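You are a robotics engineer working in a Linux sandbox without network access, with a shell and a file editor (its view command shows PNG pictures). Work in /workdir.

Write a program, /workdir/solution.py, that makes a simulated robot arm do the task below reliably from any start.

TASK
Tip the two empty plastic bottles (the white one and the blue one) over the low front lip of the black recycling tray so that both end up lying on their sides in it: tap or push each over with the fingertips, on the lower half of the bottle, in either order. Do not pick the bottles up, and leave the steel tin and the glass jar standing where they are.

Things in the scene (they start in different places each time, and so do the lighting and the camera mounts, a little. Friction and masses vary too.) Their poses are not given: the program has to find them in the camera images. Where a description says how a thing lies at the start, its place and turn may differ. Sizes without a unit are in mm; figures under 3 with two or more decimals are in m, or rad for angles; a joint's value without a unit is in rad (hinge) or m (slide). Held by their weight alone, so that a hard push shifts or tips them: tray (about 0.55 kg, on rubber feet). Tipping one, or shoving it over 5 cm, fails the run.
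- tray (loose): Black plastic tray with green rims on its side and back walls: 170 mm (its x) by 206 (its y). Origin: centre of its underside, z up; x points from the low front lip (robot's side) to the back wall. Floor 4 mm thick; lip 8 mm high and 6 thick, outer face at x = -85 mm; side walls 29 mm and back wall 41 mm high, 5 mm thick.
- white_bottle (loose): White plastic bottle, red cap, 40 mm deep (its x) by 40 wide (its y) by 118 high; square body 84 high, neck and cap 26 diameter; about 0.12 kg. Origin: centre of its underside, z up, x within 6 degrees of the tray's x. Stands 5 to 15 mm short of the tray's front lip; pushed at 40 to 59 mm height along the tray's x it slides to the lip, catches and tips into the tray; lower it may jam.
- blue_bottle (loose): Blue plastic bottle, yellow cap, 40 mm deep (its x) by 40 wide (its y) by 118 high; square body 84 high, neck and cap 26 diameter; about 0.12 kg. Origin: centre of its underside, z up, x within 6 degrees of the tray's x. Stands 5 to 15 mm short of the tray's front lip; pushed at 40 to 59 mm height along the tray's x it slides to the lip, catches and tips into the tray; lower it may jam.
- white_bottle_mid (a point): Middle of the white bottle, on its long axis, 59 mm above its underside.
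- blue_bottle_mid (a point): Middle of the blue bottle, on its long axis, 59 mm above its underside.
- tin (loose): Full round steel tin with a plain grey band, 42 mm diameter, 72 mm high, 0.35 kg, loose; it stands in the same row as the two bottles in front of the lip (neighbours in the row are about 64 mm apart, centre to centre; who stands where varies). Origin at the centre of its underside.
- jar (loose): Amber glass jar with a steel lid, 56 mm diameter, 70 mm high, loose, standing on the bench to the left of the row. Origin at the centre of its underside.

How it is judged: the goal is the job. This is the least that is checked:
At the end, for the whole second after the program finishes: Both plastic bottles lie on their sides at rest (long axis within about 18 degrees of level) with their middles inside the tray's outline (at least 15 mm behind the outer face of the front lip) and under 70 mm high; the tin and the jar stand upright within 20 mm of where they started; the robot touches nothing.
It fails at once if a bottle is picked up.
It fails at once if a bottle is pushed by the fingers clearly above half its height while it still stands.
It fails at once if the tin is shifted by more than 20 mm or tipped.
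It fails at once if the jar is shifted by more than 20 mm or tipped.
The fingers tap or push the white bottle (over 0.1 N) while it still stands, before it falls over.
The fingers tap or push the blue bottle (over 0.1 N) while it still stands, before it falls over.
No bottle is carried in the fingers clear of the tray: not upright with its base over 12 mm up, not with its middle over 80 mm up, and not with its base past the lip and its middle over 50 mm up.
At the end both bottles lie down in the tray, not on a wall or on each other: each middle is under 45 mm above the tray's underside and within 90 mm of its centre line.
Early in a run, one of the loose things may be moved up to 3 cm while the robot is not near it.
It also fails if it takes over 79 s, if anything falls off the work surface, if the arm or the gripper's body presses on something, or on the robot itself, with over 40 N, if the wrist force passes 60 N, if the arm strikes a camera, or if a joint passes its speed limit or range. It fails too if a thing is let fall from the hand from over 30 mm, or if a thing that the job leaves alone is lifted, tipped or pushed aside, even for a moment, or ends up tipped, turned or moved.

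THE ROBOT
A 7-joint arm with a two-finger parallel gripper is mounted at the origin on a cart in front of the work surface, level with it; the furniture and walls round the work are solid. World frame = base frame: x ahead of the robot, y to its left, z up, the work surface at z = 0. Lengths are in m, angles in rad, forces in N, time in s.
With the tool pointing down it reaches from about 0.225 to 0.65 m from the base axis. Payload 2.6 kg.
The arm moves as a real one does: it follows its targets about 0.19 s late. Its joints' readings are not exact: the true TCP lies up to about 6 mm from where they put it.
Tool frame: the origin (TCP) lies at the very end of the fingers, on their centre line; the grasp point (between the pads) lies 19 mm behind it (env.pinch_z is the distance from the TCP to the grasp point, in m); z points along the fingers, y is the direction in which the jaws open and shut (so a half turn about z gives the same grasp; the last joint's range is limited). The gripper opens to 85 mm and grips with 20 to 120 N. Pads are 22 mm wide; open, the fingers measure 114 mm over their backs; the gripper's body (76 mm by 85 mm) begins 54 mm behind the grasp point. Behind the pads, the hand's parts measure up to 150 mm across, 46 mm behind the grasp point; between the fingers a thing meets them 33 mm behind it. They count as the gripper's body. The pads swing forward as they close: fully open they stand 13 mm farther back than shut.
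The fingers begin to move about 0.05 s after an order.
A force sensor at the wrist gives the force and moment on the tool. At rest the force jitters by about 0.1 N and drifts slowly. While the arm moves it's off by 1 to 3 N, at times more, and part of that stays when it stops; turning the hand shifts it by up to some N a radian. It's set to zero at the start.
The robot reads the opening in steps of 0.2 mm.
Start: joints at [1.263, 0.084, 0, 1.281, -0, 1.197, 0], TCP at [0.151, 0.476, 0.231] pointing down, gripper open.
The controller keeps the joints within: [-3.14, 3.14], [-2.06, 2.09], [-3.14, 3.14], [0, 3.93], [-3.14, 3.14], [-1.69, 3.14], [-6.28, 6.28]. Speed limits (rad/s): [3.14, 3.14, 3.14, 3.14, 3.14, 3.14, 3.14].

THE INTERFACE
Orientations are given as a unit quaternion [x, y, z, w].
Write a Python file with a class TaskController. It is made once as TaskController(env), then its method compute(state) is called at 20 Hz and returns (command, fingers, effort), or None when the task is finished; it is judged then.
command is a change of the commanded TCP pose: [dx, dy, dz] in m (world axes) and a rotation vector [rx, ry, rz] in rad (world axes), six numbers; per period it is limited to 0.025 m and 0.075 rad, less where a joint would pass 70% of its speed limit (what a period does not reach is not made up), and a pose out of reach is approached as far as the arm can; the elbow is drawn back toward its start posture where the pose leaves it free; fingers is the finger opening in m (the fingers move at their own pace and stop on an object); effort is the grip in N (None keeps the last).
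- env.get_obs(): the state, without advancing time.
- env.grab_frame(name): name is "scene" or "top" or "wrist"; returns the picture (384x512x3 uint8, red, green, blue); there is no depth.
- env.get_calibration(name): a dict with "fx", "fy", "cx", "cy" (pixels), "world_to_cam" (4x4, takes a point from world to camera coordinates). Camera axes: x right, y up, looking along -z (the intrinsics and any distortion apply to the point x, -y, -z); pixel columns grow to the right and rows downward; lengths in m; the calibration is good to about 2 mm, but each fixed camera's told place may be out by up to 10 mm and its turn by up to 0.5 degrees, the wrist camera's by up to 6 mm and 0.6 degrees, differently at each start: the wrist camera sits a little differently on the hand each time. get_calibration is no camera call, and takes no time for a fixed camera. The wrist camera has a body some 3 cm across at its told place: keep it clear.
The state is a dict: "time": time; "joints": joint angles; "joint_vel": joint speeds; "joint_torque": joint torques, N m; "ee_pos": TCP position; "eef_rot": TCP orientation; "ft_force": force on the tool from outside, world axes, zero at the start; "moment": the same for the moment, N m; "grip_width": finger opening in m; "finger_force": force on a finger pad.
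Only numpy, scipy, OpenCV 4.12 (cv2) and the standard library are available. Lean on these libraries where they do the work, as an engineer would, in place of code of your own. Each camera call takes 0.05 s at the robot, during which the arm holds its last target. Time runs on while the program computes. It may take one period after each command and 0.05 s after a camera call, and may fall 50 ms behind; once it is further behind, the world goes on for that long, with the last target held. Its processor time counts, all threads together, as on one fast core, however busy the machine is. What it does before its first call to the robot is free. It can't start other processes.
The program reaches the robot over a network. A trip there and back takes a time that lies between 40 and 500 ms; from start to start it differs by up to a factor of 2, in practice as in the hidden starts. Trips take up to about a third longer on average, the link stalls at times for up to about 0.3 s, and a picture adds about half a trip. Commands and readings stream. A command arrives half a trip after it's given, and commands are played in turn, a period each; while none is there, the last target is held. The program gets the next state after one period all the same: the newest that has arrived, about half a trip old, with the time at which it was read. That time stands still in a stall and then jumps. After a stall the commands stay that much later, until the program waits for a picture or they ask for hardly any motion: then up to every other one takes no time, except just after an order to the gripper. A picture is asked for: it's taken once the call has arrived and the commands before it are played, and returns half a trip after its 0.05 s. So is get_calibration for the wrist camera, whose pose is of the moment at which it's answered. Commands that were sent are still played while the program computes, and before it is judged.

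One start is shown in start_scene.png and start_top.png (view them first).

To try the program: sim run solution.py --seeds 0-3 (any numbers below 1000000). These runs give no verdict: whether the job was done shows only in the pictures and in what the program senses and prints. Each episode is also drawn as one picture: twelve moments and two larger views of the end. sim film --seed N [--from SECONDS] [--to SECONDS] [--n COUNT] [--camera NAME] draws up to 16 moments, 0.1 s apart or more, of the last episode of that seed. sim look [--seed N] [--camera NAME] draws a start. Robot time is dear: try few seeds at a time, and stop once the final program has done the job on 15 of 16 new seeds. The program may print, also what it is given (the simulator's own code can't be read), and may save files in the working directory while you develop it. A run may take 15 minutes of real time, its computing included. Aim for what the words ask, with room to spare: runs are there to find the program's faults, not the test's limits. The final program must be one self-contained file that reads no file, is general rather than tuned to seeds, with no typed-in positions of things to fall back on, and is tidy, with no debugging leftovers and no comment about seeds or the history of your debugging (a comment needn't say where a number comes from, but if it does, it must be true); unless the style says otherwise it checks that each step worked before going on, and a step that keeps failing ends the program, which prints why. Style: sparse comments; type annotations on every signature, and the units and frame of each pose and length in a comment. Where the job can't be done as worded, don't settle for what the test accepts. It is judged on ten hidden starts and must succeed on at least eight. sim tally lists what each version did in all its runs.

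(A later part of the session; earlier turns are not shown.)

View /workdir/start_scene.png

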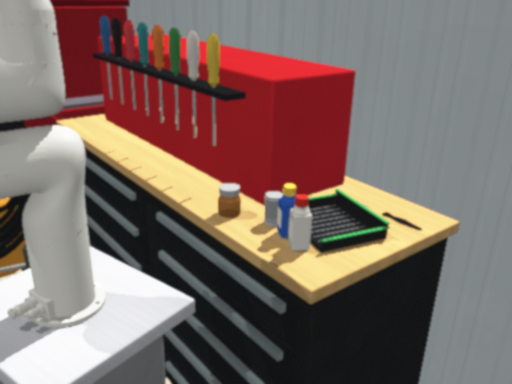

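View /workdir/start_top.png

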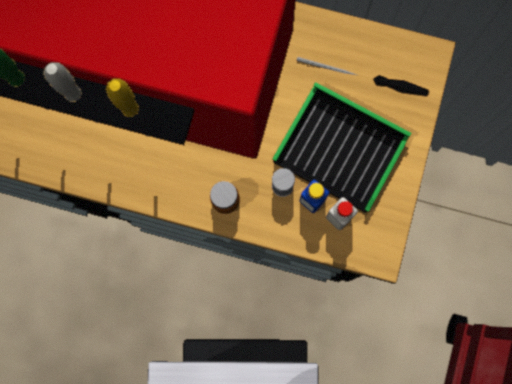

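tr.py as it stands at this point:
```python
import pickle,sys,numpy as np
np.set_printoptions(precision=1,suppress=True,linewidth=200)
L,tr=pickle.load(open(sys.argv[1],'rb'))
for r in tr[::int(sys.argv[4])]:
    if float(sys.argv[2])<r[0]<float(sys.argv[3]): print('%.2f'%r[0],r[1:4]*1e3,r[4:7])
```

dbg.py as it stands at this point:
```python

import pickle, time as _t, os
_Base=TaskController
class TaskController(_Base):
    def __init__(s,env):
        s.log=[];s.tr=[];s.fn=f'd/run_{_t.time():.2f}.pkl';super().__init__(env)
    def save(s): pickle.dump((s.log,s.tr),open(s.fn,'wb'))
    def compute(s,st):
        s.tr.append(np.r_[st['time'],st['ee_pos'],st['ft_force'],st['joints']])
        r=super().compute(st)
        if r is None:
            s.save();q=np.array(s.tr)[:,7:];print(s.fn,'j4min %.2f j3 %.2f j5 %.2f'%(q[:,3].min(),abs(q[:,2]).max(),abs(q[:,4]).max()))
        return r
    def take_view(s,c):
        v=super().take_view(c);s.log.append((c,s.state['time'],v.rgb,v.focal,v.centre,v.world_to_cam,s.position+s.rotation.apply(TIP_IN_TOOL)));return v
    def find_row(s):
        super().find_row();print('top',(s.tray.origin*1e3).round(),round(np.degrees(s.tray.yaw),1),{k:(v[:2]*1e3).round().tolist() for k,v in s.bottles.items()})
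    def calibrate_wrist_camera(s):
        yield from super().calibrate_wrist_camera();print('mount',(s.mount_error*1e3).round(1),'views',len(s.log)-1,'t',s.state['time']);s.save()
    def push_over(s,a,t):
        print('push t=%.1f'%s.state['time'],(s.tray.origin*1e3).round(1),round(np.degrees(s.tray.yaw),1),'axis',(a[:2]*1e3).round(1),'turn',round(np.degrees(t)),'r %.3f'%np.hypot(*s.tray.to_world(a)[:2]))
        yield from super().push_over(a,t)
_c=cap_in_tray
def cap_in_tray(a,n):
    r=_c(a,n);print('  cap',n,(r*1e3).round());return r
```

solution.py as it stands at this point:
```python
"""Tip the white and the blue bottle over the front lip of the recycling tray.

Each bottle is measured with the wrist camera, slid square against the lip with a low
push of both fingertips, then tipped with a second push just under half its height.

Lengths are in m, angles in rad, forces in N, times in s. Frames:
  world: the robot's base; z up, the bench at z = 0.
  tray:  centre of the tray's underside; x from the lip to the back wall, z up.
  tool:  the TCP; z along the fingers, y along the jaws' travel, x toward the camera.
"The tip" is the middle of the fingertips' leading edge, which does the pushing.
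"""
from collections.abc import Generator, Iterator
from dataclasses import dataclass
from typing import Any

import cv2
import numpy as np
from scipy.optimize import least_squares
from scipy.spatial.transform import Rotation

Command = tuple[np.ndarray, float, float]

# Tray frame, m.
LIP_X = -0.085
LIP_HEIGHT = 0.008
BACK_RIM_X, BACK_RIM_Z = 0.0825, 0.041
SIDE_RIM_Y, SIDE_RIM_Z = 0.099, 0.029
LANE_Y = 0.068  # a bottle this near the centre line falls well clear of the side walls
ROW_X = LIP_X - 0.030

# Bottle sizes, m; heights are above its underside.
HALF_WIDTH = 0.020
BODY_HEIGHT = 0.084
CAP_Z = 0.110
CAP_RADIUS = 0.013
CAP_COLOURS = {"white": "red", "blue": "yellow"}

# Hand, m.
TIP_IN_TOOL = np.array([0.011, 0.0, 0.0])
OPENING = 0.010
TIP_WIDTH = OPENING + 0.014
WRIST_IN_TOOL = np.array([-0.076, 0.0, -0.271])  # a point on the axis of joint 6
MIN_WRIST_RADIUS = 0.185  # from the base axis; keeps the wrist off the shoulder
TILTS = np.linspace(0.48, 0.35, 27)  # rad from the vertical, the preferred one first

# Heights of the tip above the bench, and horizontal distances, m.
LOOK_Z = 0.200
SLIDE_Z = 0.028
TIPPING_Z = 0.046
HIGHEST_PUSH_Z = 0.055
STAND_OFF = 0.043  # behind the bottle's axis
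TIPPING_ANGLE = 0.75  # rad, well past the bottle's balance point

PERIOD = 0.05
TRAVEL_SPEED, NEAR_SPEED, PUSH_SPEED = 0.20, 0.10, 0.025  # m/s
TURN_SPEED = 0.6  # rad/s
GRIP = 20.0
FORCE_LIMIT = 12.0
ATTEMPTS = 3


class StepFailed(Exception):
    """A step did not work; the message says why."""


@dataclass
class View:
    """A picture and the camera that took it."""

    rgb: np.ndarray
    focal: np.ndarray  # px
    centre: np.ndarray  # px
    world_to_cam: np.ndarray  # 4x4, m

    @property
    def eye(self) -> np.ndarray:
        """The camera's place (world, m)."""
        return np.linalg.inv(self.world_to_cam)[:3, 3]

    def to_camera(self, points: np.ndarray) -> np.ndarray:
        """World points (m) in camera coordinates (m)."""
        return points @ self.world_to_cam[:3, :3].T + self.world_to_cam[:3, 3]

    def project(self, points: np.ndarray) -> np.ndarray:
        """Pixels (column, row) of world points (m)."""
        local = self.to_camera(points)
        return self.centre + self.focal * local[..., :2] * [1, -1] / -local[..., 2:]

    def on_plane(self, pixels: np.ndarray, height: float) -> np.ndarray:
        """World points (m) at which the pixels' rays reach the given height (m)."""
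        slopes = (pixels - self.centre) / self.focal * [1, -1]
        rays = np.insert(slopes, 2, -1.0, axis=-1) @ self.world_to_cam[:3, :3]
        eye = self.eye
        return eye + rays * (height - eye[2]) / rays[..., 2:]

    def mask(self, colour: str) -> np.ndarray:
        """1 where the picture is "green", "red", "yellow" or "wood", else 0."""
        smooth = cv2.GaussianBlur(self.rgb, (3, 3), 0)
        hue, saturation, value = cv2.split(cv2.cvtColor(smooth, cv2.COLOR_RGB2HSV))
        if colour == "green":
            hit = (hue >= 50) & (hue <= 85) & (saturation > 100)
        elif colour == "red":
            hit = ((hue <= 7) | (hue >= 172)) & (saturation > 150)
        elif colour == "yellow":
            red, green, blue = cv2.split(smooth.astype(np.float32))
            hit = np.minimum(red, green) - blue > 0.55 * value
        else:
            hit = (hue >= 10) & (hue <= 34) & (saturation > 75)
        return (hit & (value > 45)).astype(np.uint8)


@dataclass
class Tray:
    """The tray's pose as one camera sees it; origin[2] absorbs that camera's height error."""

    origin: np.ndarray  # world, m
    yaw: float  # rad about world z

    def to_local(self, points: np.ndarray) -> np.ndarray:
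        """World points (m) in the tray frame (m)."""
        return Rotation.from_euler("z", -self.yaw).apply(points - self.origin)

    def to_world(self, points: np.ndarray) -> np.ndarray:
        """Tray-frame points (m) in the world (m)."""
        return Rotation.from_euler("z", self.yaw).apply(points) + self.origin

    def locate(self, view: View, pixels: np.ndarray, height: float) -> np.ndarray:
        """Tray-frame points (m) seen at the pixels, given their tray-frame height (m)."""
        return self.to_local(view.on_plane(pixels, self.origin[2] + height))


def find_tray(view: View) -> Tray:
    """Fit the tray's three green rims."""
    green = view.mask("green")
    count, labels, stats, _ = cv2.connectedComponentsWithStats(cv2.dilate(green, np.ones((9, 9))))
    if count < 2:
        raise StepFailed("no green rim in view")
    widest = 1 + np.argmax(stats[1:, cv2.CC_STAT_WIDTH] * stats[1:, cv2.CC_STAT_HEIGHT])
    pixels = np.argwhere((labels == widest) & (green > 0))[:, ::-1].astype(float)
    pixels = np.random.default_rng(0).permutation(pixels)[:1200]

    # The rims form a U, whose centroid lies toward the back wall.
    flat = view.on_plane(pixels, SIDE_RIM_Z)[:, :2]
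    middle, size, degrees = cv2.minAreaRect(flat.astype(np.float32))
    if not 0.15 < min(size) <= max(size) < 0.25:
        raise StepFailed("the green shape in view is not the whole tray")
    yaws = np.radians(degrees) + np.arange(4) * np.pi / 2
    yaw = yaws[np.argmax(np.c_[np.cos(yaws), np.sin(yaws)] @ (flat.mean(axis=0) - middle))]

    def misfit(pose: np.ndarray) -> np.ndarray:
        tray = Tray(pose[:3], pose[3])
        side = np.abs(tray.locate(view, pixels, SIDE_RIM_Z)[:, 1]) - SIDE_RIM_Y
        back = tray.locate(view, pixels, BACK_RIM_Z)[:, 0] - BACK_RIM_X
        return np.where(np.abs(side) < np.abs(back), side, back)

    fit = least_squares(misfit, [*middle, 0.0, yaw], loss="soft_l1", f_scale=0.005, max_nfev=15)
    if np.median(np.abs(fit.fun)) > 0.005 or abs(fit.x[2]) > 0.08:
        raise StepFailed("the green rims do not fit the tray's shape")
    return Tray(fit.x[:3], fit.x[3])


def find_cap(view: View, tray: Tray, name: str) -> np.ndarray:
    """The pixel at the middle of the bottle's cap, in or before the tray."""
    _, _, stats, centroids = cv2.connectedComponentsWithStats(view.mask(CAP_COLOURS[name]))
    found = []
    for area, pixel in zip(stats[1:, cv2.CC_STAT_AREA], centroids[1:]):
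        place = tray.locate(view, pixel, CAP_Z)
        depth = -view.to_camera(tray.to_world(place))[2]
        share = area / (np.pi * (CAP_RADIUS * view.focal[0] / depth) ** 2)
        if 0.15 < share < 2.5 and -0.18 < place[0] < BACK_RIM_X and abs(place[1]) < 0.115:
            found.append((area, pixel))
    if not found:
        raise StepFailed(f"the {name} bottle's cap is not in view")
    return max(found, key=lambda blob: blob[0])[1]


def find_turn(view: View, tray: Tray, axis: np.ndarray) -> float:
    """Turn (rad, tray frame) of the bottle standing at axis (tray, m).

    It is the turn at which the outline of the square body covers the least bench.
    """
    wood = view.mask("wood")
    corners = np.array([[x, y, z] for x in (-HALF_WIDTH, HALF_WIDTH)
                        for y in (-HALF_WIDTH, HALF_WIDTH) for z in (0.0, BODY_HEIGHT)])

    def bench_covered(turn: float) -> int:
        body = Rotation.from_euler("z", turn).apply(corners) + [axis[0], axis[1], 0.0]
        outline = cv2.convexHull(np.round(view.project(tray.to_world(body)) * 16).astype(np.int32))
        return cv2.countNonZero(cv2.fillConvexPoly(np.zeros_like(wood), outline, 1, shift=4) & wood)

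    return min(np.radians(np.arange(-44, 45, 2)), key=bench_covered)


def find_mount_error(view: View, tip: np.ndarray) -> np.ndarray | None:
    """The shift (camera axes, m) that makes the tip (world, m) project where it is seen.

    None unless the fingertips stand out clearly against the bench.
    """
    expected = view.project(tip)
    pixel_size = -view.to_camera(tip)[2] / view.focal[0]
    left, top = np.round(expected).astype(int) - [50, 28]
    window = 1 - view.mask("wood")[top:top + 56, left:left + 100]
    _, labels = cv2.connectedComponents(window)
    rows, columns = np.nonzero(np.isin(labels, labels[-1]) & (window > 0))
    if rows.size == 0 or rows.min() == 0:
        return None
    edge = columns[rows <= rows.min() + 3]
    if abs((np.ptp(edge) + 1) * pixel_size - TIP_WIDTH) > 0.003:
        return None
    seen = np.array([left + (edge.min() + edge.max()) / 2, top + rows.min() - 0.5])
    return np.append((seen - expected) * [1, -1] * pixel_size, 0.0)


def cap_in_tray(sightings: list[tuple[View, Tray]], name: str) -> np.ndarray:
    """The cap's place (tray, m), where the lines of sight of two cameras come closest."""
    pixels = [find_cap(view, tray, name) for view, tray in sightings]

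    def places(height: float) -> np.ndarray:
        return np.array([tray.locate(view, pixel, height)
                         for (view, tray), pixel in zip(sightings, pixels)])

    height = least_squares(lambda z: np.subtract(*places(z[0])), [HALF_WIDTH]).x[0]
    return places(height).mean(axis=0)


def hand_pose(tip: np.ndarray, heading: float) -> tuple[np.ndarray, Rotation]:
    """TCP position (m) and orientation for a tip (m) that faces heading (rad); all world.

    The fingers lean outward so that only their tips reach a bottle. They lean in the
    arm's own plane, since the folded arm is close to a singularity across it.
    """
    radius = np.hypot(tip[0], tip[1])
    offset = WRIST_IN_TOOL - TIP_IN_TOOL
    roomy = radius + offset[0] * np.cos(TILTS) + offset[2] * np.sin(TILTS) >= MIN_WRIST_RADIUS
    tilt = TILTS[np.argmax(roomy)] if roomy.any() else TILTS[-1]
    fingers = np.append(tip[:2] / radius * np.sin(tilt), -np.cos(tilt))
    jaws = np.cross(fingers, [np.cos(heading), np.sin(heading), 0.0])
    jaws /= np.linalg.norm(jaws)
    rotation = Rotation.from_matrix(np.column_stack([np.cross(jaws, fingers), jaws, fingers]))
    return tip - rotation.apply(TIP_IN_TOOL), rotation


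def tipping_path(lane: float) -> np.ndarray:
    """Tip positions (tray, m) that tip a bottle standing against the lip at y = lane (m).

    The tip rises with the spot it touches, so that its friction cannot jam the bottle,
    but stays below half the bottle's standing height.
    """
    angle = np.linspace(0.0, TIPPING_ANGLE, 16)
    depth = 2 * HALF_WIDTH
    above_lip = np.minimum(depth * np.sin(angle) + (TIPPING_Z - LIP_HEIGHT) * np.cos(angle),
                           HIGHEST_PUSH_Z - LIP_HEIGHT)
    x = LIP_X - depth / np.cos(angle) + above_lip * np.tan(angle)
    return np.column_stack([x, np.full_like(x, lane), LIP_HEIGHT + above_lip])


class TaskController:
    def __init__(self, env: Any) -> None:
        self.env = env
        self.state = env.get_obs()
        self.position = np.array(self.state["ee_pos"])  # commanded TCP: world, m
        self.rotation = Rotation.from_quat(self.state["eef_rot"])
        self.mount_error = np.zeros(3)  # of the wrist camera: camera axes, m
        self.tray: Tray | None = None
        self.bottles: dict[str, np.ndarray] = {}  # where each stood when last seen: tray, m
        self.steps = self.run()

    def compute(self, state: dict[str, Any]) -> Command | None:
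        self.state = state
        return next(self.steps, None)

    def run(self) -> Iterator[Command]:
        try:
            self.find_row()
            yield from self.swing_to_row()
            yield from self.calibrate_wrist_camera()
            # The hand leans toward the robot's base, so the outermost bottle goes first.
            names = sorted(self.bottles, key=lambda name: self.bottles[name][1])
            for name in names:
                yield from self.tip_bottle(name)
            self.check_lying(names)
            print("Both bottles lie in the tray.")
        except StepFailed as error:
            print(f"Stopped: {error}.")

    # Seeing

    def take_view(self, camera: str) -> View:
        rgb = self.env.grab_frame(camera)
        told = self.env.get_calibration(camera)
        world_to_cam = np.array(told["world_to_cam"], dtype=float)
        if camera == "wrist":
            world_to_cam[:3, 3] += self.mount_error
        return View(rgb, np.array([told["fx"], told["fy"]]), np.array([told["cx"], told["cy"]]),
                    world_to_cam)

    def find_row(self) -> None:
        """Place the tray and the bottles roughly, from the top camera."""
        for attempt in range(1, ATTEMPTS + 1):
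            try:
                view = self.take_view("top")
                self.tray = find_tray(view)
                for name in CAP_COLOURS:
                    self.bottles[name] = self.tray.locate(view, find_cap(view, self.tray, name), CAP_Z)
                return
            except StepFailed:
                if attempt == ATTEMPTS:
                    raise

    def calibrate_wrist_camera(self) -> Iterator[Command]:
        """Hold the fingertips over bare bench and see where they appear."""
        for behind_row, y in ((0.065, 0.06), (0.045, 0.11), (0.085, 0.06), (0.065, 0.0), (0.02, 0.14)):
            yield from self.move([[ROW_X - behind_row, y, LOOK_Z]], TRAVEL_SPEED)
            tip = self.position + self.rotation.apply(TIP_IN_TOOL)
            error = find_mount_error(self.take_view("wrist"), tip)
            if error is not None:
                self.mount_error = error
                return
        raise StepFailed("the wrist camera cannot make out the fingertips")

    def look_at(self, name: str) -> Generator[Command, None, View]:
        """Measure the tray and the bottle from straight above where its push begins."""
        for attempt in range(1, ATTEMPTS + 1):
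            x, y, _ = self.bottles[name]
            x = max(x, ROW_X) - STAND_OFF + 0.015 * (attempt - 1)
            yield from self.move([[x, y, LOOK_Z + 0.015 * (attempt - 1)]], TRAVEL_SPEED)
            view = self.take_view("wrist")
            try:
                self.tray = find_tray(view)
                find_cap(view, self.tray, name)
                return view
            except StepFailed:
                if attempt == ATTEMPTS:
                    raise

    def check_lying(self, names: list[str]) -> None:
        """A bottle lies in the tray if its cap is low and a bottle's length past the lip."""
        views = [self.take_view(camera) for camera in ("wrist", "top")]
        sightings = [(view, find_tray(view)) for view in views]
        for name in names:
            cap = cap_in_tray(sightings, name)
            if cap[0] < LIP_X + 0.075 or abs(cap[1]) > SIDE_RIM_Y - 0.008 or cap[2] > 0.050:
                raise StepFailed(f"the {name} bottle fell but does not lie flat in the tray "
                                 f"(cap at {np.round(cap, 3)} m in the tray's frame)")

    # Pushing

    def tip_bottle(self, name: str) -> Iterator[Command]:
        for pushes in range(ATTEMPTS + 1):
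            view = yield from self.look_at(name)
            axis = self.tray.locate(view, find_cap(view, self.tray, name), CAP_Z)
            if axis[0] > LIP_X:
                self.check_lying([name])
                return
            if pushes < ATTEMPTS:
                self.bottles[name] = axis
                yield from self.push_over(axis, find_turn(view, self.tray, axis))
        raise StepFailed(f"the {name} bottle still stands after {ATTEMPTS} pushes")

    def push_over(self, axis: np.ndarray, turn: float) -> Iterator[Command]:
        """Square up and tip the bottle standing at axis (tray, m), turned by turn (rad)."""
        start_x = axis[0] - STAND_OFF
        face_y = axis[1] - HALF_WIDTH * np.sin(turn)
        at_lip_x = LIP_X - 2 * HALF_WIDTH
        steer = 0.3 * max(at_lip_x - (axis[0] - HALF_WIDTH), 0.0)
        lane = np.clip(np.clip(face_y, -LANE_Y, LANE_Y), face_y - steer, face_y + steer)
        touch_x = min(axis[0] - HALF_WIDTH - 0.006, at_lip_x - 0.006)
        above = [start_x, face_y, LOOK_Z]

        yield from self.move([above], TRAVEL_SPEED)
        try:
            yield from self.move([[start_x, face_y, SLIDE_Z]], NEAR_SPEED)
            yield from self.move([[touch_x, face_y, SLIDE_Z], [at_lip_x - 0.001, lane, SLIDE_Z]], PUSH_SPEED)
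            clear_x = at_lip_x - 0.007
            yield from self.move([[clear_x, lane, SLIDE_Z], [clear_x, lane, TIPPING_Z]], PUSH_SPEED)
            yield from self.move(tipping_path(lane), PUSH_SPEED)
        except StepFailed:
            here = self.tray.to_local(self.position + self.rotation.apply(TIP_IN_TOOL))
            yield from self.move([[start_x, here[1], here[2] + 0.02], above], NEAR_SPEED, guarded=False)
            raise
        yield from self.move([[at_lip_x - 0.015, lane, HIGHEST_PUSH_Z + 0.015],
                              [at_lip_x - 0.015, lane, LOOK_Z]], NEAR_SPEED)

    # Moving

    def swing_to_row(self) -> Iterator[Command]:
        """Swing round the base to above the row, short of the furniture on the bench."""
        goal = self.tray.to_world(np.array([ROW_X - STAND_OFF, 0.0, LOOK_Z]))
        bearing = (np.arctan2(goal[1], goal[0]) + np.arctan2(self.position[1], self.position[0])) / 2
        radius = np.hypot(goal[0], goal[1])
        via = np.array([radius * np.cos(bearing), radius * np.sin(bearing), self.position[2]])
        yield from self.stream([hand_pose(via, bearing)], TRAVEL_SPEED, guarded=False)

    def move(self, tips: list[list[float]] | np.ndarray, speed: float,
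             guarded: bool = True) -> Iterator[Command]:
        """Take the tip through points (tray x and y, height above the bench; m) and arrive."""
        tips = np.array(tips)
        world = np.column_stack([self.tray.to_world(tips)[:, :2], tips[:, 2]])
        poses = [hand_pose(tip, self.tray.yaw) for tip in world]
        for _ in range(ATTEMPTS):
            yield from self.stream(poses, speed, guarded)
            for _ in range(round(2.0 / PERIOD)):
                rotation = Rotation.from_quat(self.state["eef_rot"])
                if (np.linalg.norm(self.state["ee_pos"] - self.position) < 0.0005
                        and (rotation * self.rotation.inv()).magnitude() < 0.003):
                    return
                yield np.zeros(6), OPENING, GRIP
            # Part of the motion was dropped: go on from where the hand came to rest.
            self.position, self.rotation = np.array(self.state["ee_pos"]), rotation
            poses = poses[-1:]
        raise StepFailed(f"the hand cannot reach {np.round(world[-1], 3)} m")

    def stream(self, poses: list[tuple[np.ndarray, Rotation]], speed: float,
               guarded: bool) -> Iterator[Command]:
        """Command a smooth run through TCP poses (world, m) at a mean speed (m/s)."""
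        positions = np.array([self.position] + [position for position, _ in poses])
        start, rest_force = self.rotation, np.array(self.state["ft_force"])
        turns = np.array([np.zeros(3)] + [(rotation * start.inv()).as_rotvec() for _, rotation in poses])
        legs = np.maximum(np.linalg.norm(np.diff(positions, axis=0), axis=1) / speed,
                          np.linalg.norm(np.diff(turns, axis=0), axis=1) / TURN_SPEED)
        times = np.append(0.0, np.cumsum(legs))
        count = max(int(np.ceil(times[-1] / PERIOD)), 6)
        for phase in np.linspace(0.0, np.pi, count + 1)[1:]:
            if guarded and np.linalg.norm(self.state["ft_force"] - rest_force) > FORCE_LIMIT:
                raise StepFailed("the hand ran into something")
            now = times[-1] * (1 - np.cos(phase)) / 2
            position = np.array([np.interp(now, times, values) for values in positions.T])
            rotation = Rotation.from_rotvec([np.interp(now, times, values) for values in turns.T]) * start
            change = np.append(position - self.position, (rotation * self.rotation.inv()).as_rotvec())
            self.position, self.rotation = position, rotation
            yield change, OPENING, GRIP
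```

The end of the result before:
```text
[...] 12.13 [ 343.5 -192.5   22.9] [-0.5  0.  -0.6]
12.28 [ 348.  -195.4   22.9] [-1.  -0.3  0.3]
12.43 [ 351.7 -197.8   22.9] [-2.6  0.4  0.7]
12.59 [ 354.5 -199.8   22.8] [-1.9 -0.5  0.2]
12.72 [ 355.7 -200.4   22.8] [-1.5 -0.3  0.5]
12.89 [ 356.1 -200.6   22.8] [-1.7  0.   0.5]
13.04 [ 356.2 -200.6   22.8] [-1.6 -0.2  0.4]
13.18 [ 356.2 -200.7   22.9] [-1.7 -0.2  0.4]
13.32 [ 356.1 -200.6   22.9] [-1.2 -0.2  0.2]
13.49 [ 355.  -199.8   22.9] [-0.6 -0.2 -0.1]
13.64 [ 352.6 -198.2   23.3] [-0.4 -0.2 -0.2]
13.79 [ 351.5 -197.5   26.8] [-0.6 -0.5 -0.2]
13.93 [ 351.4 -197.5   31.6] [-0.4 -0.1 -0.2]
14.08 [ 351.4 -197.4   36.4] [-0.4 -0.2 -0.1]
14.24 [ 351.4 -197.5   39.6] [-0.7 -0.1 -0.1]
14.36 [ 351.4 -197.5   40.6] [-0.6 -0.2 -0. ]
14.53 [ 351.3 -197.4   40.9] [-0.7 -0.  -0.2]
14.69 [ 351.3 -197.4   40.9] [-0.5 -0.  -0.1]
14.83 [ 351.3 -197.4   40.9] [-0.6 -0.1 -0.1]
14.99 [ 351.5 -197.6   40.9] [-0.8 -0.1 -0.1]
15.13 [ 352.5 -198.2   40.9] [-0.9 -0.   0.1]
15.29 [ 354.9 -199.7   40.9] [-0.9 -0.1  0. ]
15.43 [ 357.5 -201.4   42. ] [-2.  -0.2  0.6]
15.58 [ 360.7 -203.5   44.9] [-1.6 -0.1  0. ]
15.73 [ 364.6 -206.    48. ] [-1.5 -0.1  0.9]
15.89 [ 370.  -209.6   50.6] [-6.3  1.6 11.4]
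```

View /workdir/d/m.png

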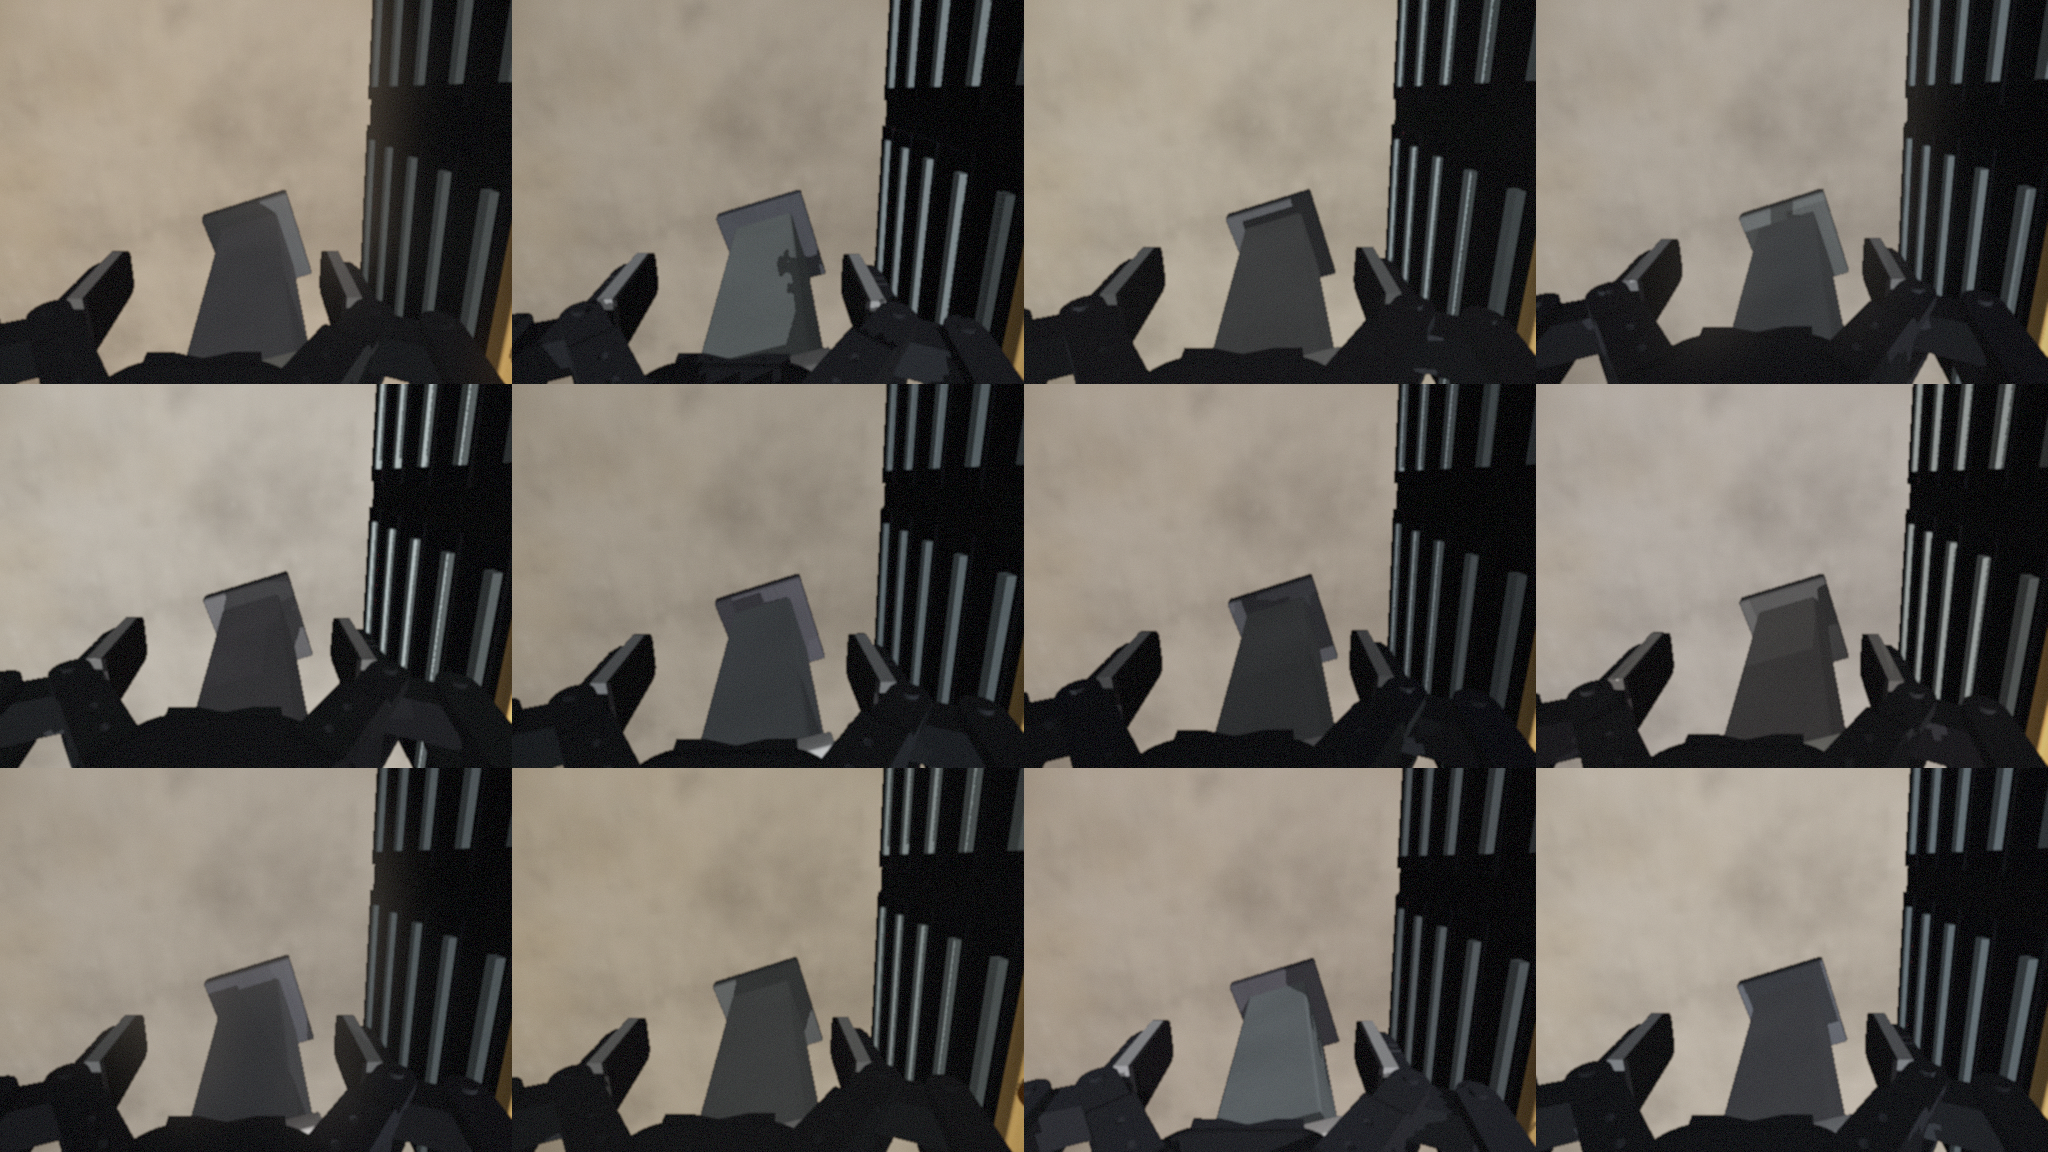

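```bash
cd /workdir; python3 - <<'E'
s=open('solution.py').read()
a=s.index("def tipping_path");b=s.index("class TaskController")
s=s[:a]+'''def tipping_path(lane: float) -> np.ndarray:
    """Tip positions (tray, m) that tip a bottle standing against the lip at y = lane (m).

    The tip follows the arc of the spot it touches, on the bottle's lower half. It rises
    a little faster than that spot, or the pads' friction would wedge the bottle on the lip.
    """
    angle = np.linspace(-0.1, TIPPING_ANGLE, 18)
    spot = [-2 * HALF_WIDTH, 0.0, TIPPING_Z - LIP_HEIGHT]
    path = Rotation.from_rotvec(np.outer(angle, [0, 1, 0])).apply(spot) + [LIP_X, lane, LIP_HEIGHT]
    path[:, 2] += EXTRA_RISE * angle / TIPPING_ANGLE
    return path


'''+s[b:]
s=s.replace("TIPPING_Z = 0.046\nHIGHEST_PUSH_Z = 0.055\n","TIPPING_Z = 0.045\nEXTRA_RISE = 0.005\n")
s=s.replace("""        above = [start_x, face_y, LOOK_Z]
""","""        clear_x = at_lip_x - 0.008
        above = [start_x, face_y, LOOK_Z]
        arc = tipping_path(lane)
""")
s=s.replace("""            clear_x = at_lip_x - 0.007
            yield from self.move([[clear_x, lane, SLIDE_Z], [clear_x, lane, TIPPING_Z]], PUSH_SPEED)
            yield from self.move(tipping_path(lane), PUSH_SPEED)
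""","""            yield from self.move([[clear_x, lane, SLIDE_Z], [clear_x, lane, arc[0, 2]]], PUSH_SPEED)
            yield from self.move(arc, PUSH_SPEED)
""")
s=s.replace("""[[at_lip_x - 0.015, lane, HIGHEST_PUSH_Z + 0.015],
                              [at_lip_x - 0.015, lane, LOOK_Z]]""","[[start_x, lane, arc[-1, 2] + 0.02], [start_x, lane, LOOK_Z]]")
s=s.replace("self.position) < 0.0005","self.position) < 0.001").replace("magnitude() < 0.003","magnitude() < 0.005")
open('solution.py','w').write(s)
d=open('dbg.py').read()
d=d.replace("        yield from super().push_over(a,t)\n","""        n=len(s.tr)
        yield from super().push_over(a,t)
        f=np.array(s.tr)[n:,4:7];print('  maxF %.1f'%np.linalg.norm(f-f[0],axis=1).max())
""")
open('dbg.py','w').write(d)
E
cat solution.py dbg.py > dev.py; sim run dev.py --seeds 1-4
```

```text
seed 1: ran (44.15 s)
  peaks (forces smoothed over 0.04 s; joint_speed as a share of its limit): {'wrist_N': 1.92, 'joint_speed': 0.46}
  printed:
    top [ 537. -191.   -7.] 334.9 {'white': [-115.0, 63.0], 'blue': [-114.0, 1.0]}
    mount [-4.  -4.2  0. ] views 1 t 4.3083
    push t=6.2 [ 545.7 -205.8    4.1] 335.6 axis [-114.7    2.6] turn -10 r 0.469
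      maxF 1.8
      cap blue [12.  3. 31.]
    push t=24.1 [ 546.6 -206.3    5. ] 335.6 axis [-115.2   64. ] turn -24 r 0.479
      maxF 2.0
      cap white [14. 63. 32.]
      cap blue [12.  4. 32.]
      cap white [14. 63. 31.]
    Both bottles lie in the tray.
    d/run_1799223349.17.pkl j4min 0.29 j3 0.33 j5 0.27
seed 2: ran (44.02 s)
  peaks (forces smoothed over 0.04 s; joint_speed as a share of its limit): {'wrist_N': 3.3, 'joint_speed': 0.55}
  printed:
    top [ 506. -219.    7.] 327.4 {'white': [-114.0, -64.0], 'blue': [-113.0, 0.0]}
    mount [ 1.3 -5.6  0. ] views 1 t 4.5
    push t=6.6 [ 500.9 -225.9    1.1] 327.8 axis [-115.3  -61.9] turn -18 r 0.429
      maxF 3.4
      cap white [ 14. -57.  31.]
    push t=23.2 [ 501.4 -226.1    2.1] 327.7 axis [-113.9    2.4] turn -18 r 0.438
      maxF 3.4
      cap blue [15.  5. 31.]
      cap white [ 14. -57.  31.]
      cap blue [14.  5. 31.]
    Both bottles lie in the tray.
    d/run_1799223349.17.pkl j4min 0.16 j3 0.27 j5 0.48
seed 3: ran (43.57 s)
  peaks (forces smoothed over 0.04 s; joint_speed as a share of its limit): {'wrist_N': 1.1, 'joint_speed': 0.34}
  printed:
    top [ 530. -216.    6.] 331.9 {'white': [-113.0, 1.0], 'blue': [-110.0, -66.0]}
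    mount [ 0.4 -2.2  0. ] views 1 t 4.575
    push t=7.1 [ 531.7 -211.1    4.5] 332.2 axis [-110.6  -65.7] turn -10 r 0.458
      maxF 1.4
      cap blue [ 17. -64.  32.]
    push t=24.2 [ 532.7 -211.4    5.3] 332.3 axis [-113.6    1.2] turn -12 r 0.460
      maxF 1.9
      cap white [15.  5. 32.]
      cap blue [ 17. -63.  32.]
      cap white [15.  5. 33.]
    Both bottles lie in the tray.
    d/run_1799223349.21.pkl j4min 0.25 j3 0.28 j5 0.30
seed 4: ran (49.37 s)
  peaks (forces smoothed over 0.04 s; joint_speed as a share of its limit): {'wrist_N': 1.11, 'joint_speed': 0.5}
  printed:
    top [ 522. -223.  -13.] 327.0 {'white': [-112.0, 64.0], 'blue': [-113.0, 2.0]}
    mount [0.4 1.2 0. ] views 1 t 4.725
    push t=6.8 [ 533.9 -226.6   -1.6] 328.1 axis [-113.1    2.4] turn -6 r 0.469
      maxF 1.5
      cap blue [15.  5. 32.]
    push t=27.1 [ 5.349e+02 -2.277e+02  4.000e-01] 328.3 axis [-112.4   63.8] turn -20 r 0.486
      maxF 1.5
      cap white [17. 66. 31.]
      cap blue [16.  5. 30.]
      cap white [17. 66. 30.]
    Both bottles lie in the tray.
    d/run_1799223349.16.pkl j4min 0.30 j3 0.33 j5 0.26
seed 1 drawn, picture: /workdir/pics/film_9_1.png
seed 2 drawn, picture: /workdir/pics/film_9_2.png
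seed 3 drawn, picture: /workdir/pics/film_9_3.png
seed 4 drawn, picture: /workdir/pics/film_9_4.png
4 run
```

View /workdir/pics/film_9_2.png

```bash
cd /workdir; sim film --seed 4 --from 10 --to 21 --n 16 --camera scene; sim film --seed 2 --from 14.6 --to 17.6 --n 16 --camera wrist; python3 tr.py d/run_1799223349.16.pkl 6 30 8
```

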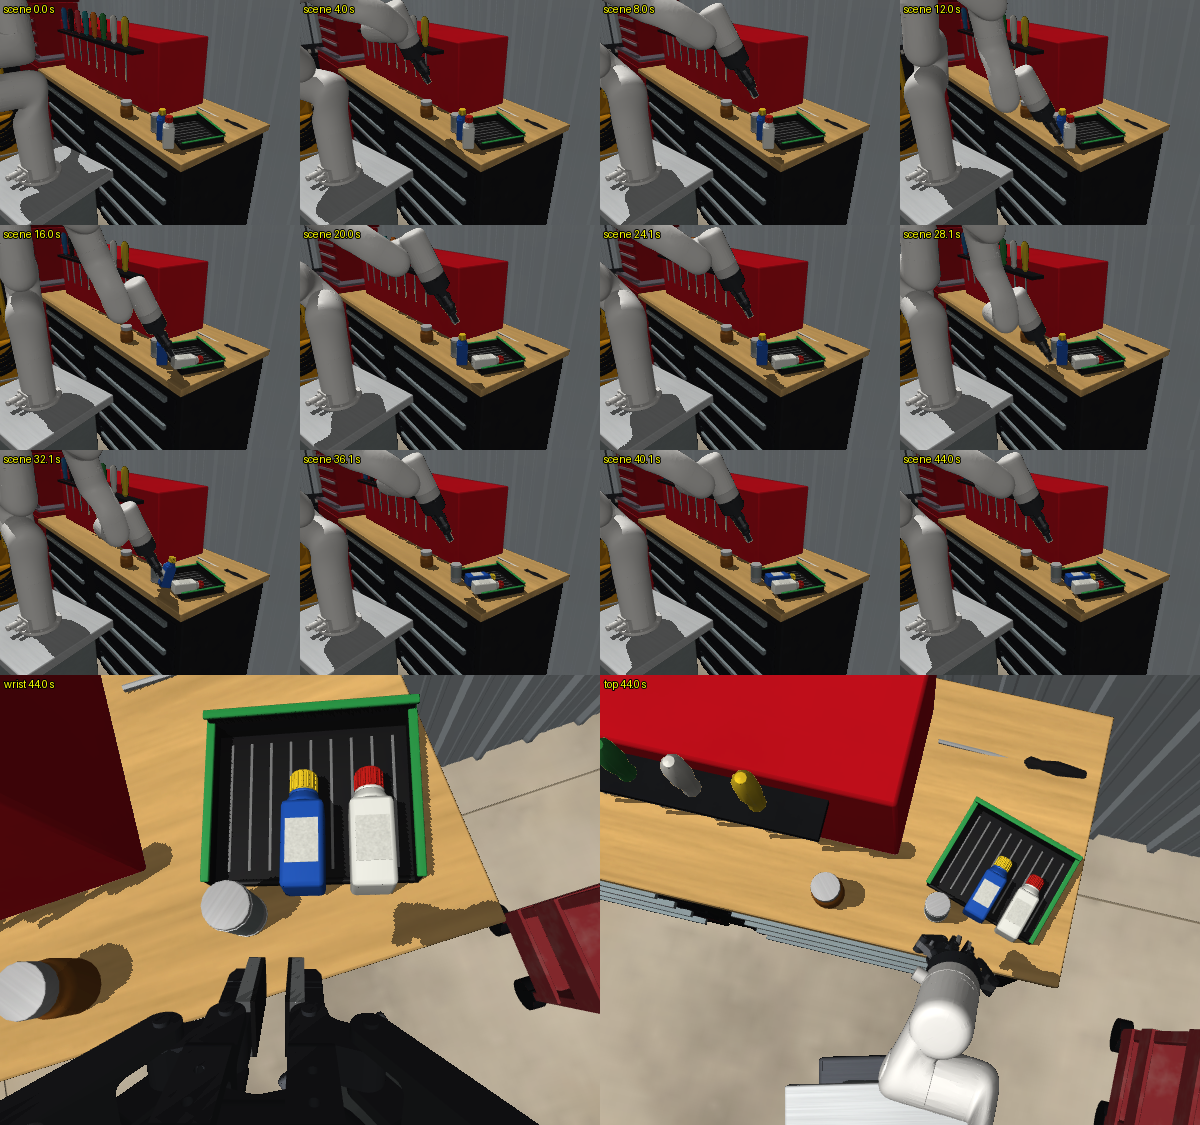

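```text
picture: /workdir/pics/part_1_4.png
picture: /workdir/pics/part_2_2.png
6.23 [395.9 -69.2 195.4] [ 0.5  2.  -0.2]
6.62 [ 386.1 -122.2  195.2] [ 0.4  0.8 -0.4]
7.94 [ 384.3 -130.5  195.1] [ 0.5  1.3 -0.3]
8.34 [ 388.2 -131.9  195.2] [ 0.   1.7 -0.3]
8.72 [ 395.5 -134.5  195.1] [ 0.4  1.3 -0.3]
9.14 [ 395.8 -134.6  194.9] [0.5 1.  0.1]
9.53 [ 396.2 -134.7  176.4] [0.4 1.2 0.5]
9.94 [ 396.4 -134.9  124.5] [0.8 1.  0.2]
10.34 [ 395.8 -135.6   66.7] [ 0.2  1.  -0.9]
10.74 [ 395.9 -134.4   31.5] [ 0.2  0.7 -0.8]
11.13 [ 395.8 -134.6   26. ] [ 0.4  1.5 -0.1]
11.53 [ 395.9 -134.6   25.9] [ 0.3  1.5 -0.2]
11.93 [ 395.9 -134.7   26. ] [ 0.3  1.5 -0.1]
12.32 [ 395.9 -134.6   25.9] [ 0.3  1.6 -0.1]
12.72 [ 395.9 -134.6   25.9] [ 0.3  1.5 -0.1]
13.14 [ 395.8 -134.6   23.8] [ 0.4  1.5 -0.2]
13.53 [ 395.7 -134.6   23.1] [ 0.4  1.4 -0. ]
13.95 [ 398.9 -136.6   23. ] [ 0.3  1.4 -0.3]
14.33 [ 409.5 -143.1   23.1] [-0.1  1.2 -0.6]
14.74 [ 419.5 -149.4   23. ] [-0.3  1.2 -0.3]
15.14 [ 421.2 -150.5   23. ] [-0.1  1.3 -0.1]
15.52 [ 419.6 -149.5   23.1] [ 0.4  1.  -0.4]
15.94 [ 415.5 -146.9   31.1] [ 0.4  1.3 -0.4]
16.34 [ 415.4 -146.8   35.2] [ 0.1  1.2 -0.5]
16.74 [ 415.5 -146.9   35.2] [ 0.2  1.3 -0.5]
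17.12 [ 418.9 -149.    35.8] [-0.1  1.2 -0.3]
17.54 [ 425.8 -153.4   44.8] [-0.2  1.8 -0.5]
17.93 [ 435.9 -159.6   54.3] [ 0.2  1.8 -0.2]
18.34 [ 446.3 -166.1   60.3] [ 0.6  1.  -0.6]
18.74 [ 452.1 -169.7   62.2] [ 0.3  1.4 -0.4]
19.13 [ 452.6 -170.1   62.4] [ 0.2  1.4 -0.4]
19.53 [ 446.7 -166.4   64.5] [ 0.4  1.2 -0.4]
19.93 [ 416.2 -147.3   75.6] [ 1.   1.2 -0.3]
20.34 [ 396.4 -135.2  118.8] [-0.3  1.   0.4]
20.73 [ 396.3 -134.8  170.3] [0.  1.1 0. ]
21.13 [ 396.  -134.6  193.9] [0.  1.5 0.1]
21.54 [ 395.7 -134.6  195.1] [ 0.3  1.3 -0.3]
21.94 [ 395.  -135.7  195.1] [ 0.2  1.3 -0. ]
24.63 [ 394.7 -136.2  195.1] [ 0.2  1.3 -0.4]
25.00 [ 419.2 -100.   195.5] [0.4 1.1 0.1]
26.32 [427.8 -86.2 195.3] [ 0.4  1.2 -0.2]
26.73 [430.2 -87.7 198. ] [ 0.1  1.4 -0.3]
27.98 [440.6 -94.1 210.3] [ 0.4  1.4 -0.2]
28.35 [440.6 -94.  210.2] [0.4 1.1 0. ]
28.77 [432.4 -81.4 196.5] [ 0.2  1.5 -0.3]
29.17 [431.7 -80.2 195.3] [ 0.3  1.4 -0.2]
29.58 [431.9 -80.2 190.1] [-0.   1.1 -0.1]
29.98 [432.2 -80.3 153.1] [0.7 0.7 0.4]
```

View /workdir/pics/part_2_2.png

```bash
cd /workdir; cat > show.py <<'E'
from solution import *
import pickle,sys
L,tr=pickle.load(open(sys.argv[1],'rb'));ims=[]
for c,t,rgb,f,ce,w,tip in L:
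    v=View(rgb,f,ce,w);im=rgb.copy();msg=''
    try:
        T=find_tray(v);msg=str((T.origin*1e3).round(1))
        cv2.polylines(im,[v.project(T.to_world(np.array([[LIP_X,.103,0],[LIP_X,-.103,0]]))).round().astype(np.int32)],False,(255,0,255))
        for n in CAP_COLOURS:
            p=find_cap(v,T,n);cv2.circle(im,tuple(p.round().astype(int).tolist()),2,(0,0,0),-1);msg+=str((T.locate(v,p,CAP_Z)[:2]*1e3).round(1))
    except StepFailed as e: msg+=str(e)
    print(c,t,msg);ims.append(im)
ims=ims[:12]+[im*0]*(12-len(ims))
cv2.imwrite('d/m.png',np.vstack([np.hstack(ims[i:i+4]) for i in (0,4,8)])[...,::-1])
E
python3 show.py d/run_1799223349.16.pkl
```

View /workdir/d/m.png

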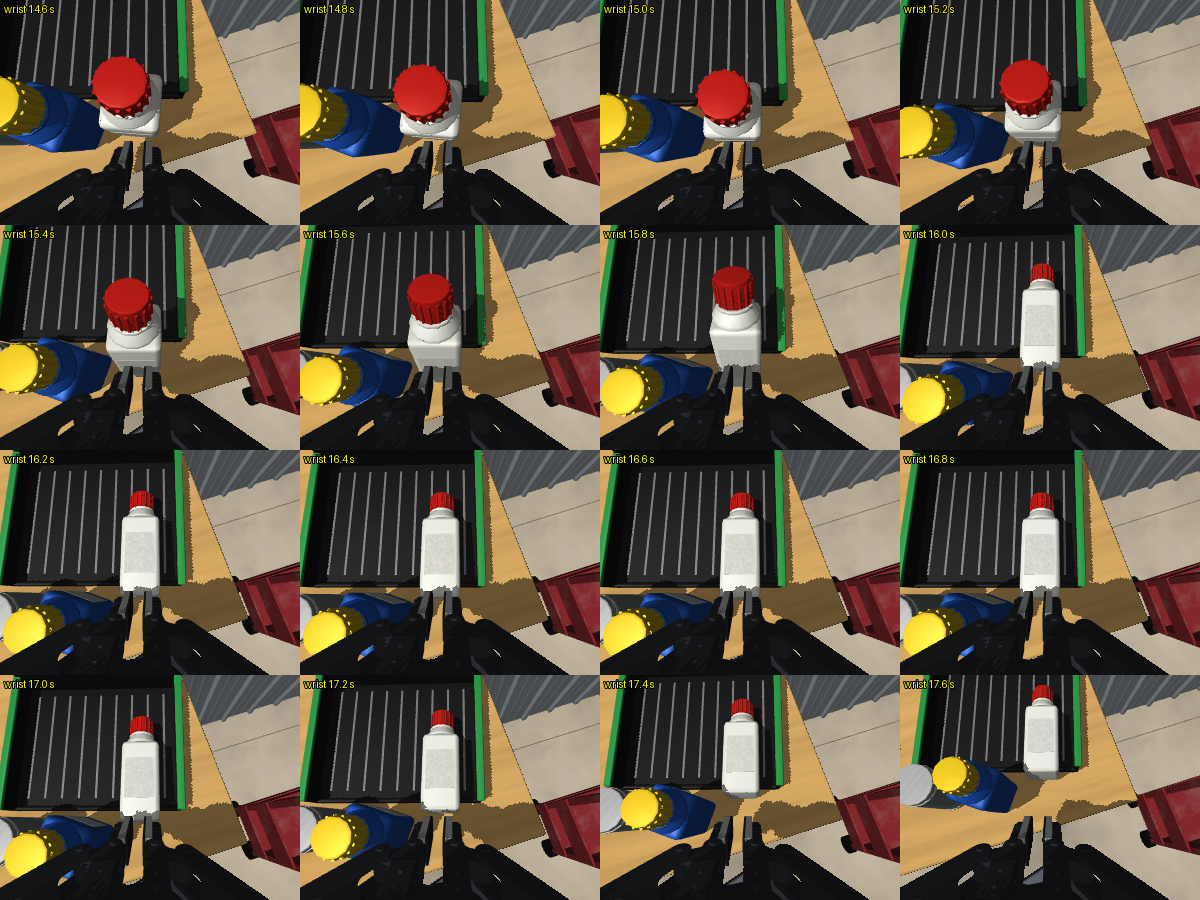

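```text
top 0.0 [ 522.3 -223.   -12.6][-111.8   63.7][-113.3    2. ]
wrist 4.725 the green shape in view is not the whole tray
wrist 6.825 [ 533.9 -226.6   -1.6][-112.3   63.1][-113.1    2.4]
wrist 21.9417 [ 534.2 -227.6   -1.6][-112.9   64.1][-29.  -2.]
wrist 21.9417 [ 5.335e+02 -2.271e+02 -5.000e-01][-112.3   63.7][-28.8  -2.2]
top 21.9417 [ 522.5 -223.1  -13.2][-111.9   63.5][-4.6  5.3]
wrist 25.275 the green shape in view is not the whole tray
wrist 27.05 [ 5.349e+02 -2.277e+02  4.000e-01][-112.4   63.8][-23.   10.6]
wrist 42.3833 the green rims do not fit the tray's shape
wrist 44.2417 [ 5.348e+02 -2.276e+02  3.000e-01][-21.6  56.4][-22.8  10.5]
wrist 44.2417 [ 5.348e+02 -2.277e+02  2.000e-01][-21.7  56.6][-22.8  10.5]
top 44.2417 [ 522.1 -222.9  -11.6][-3.2 62.8][-4.7  5.2]
wrist 44.2417 [ 5.351e+02 -2.279e+02 -1.000e-01][-21.9  56.6][-23.   10.4]
top 44.2417 [ 522.2 -222.8  -12. ][-3.2 62.8][-4.5  5.1]
```

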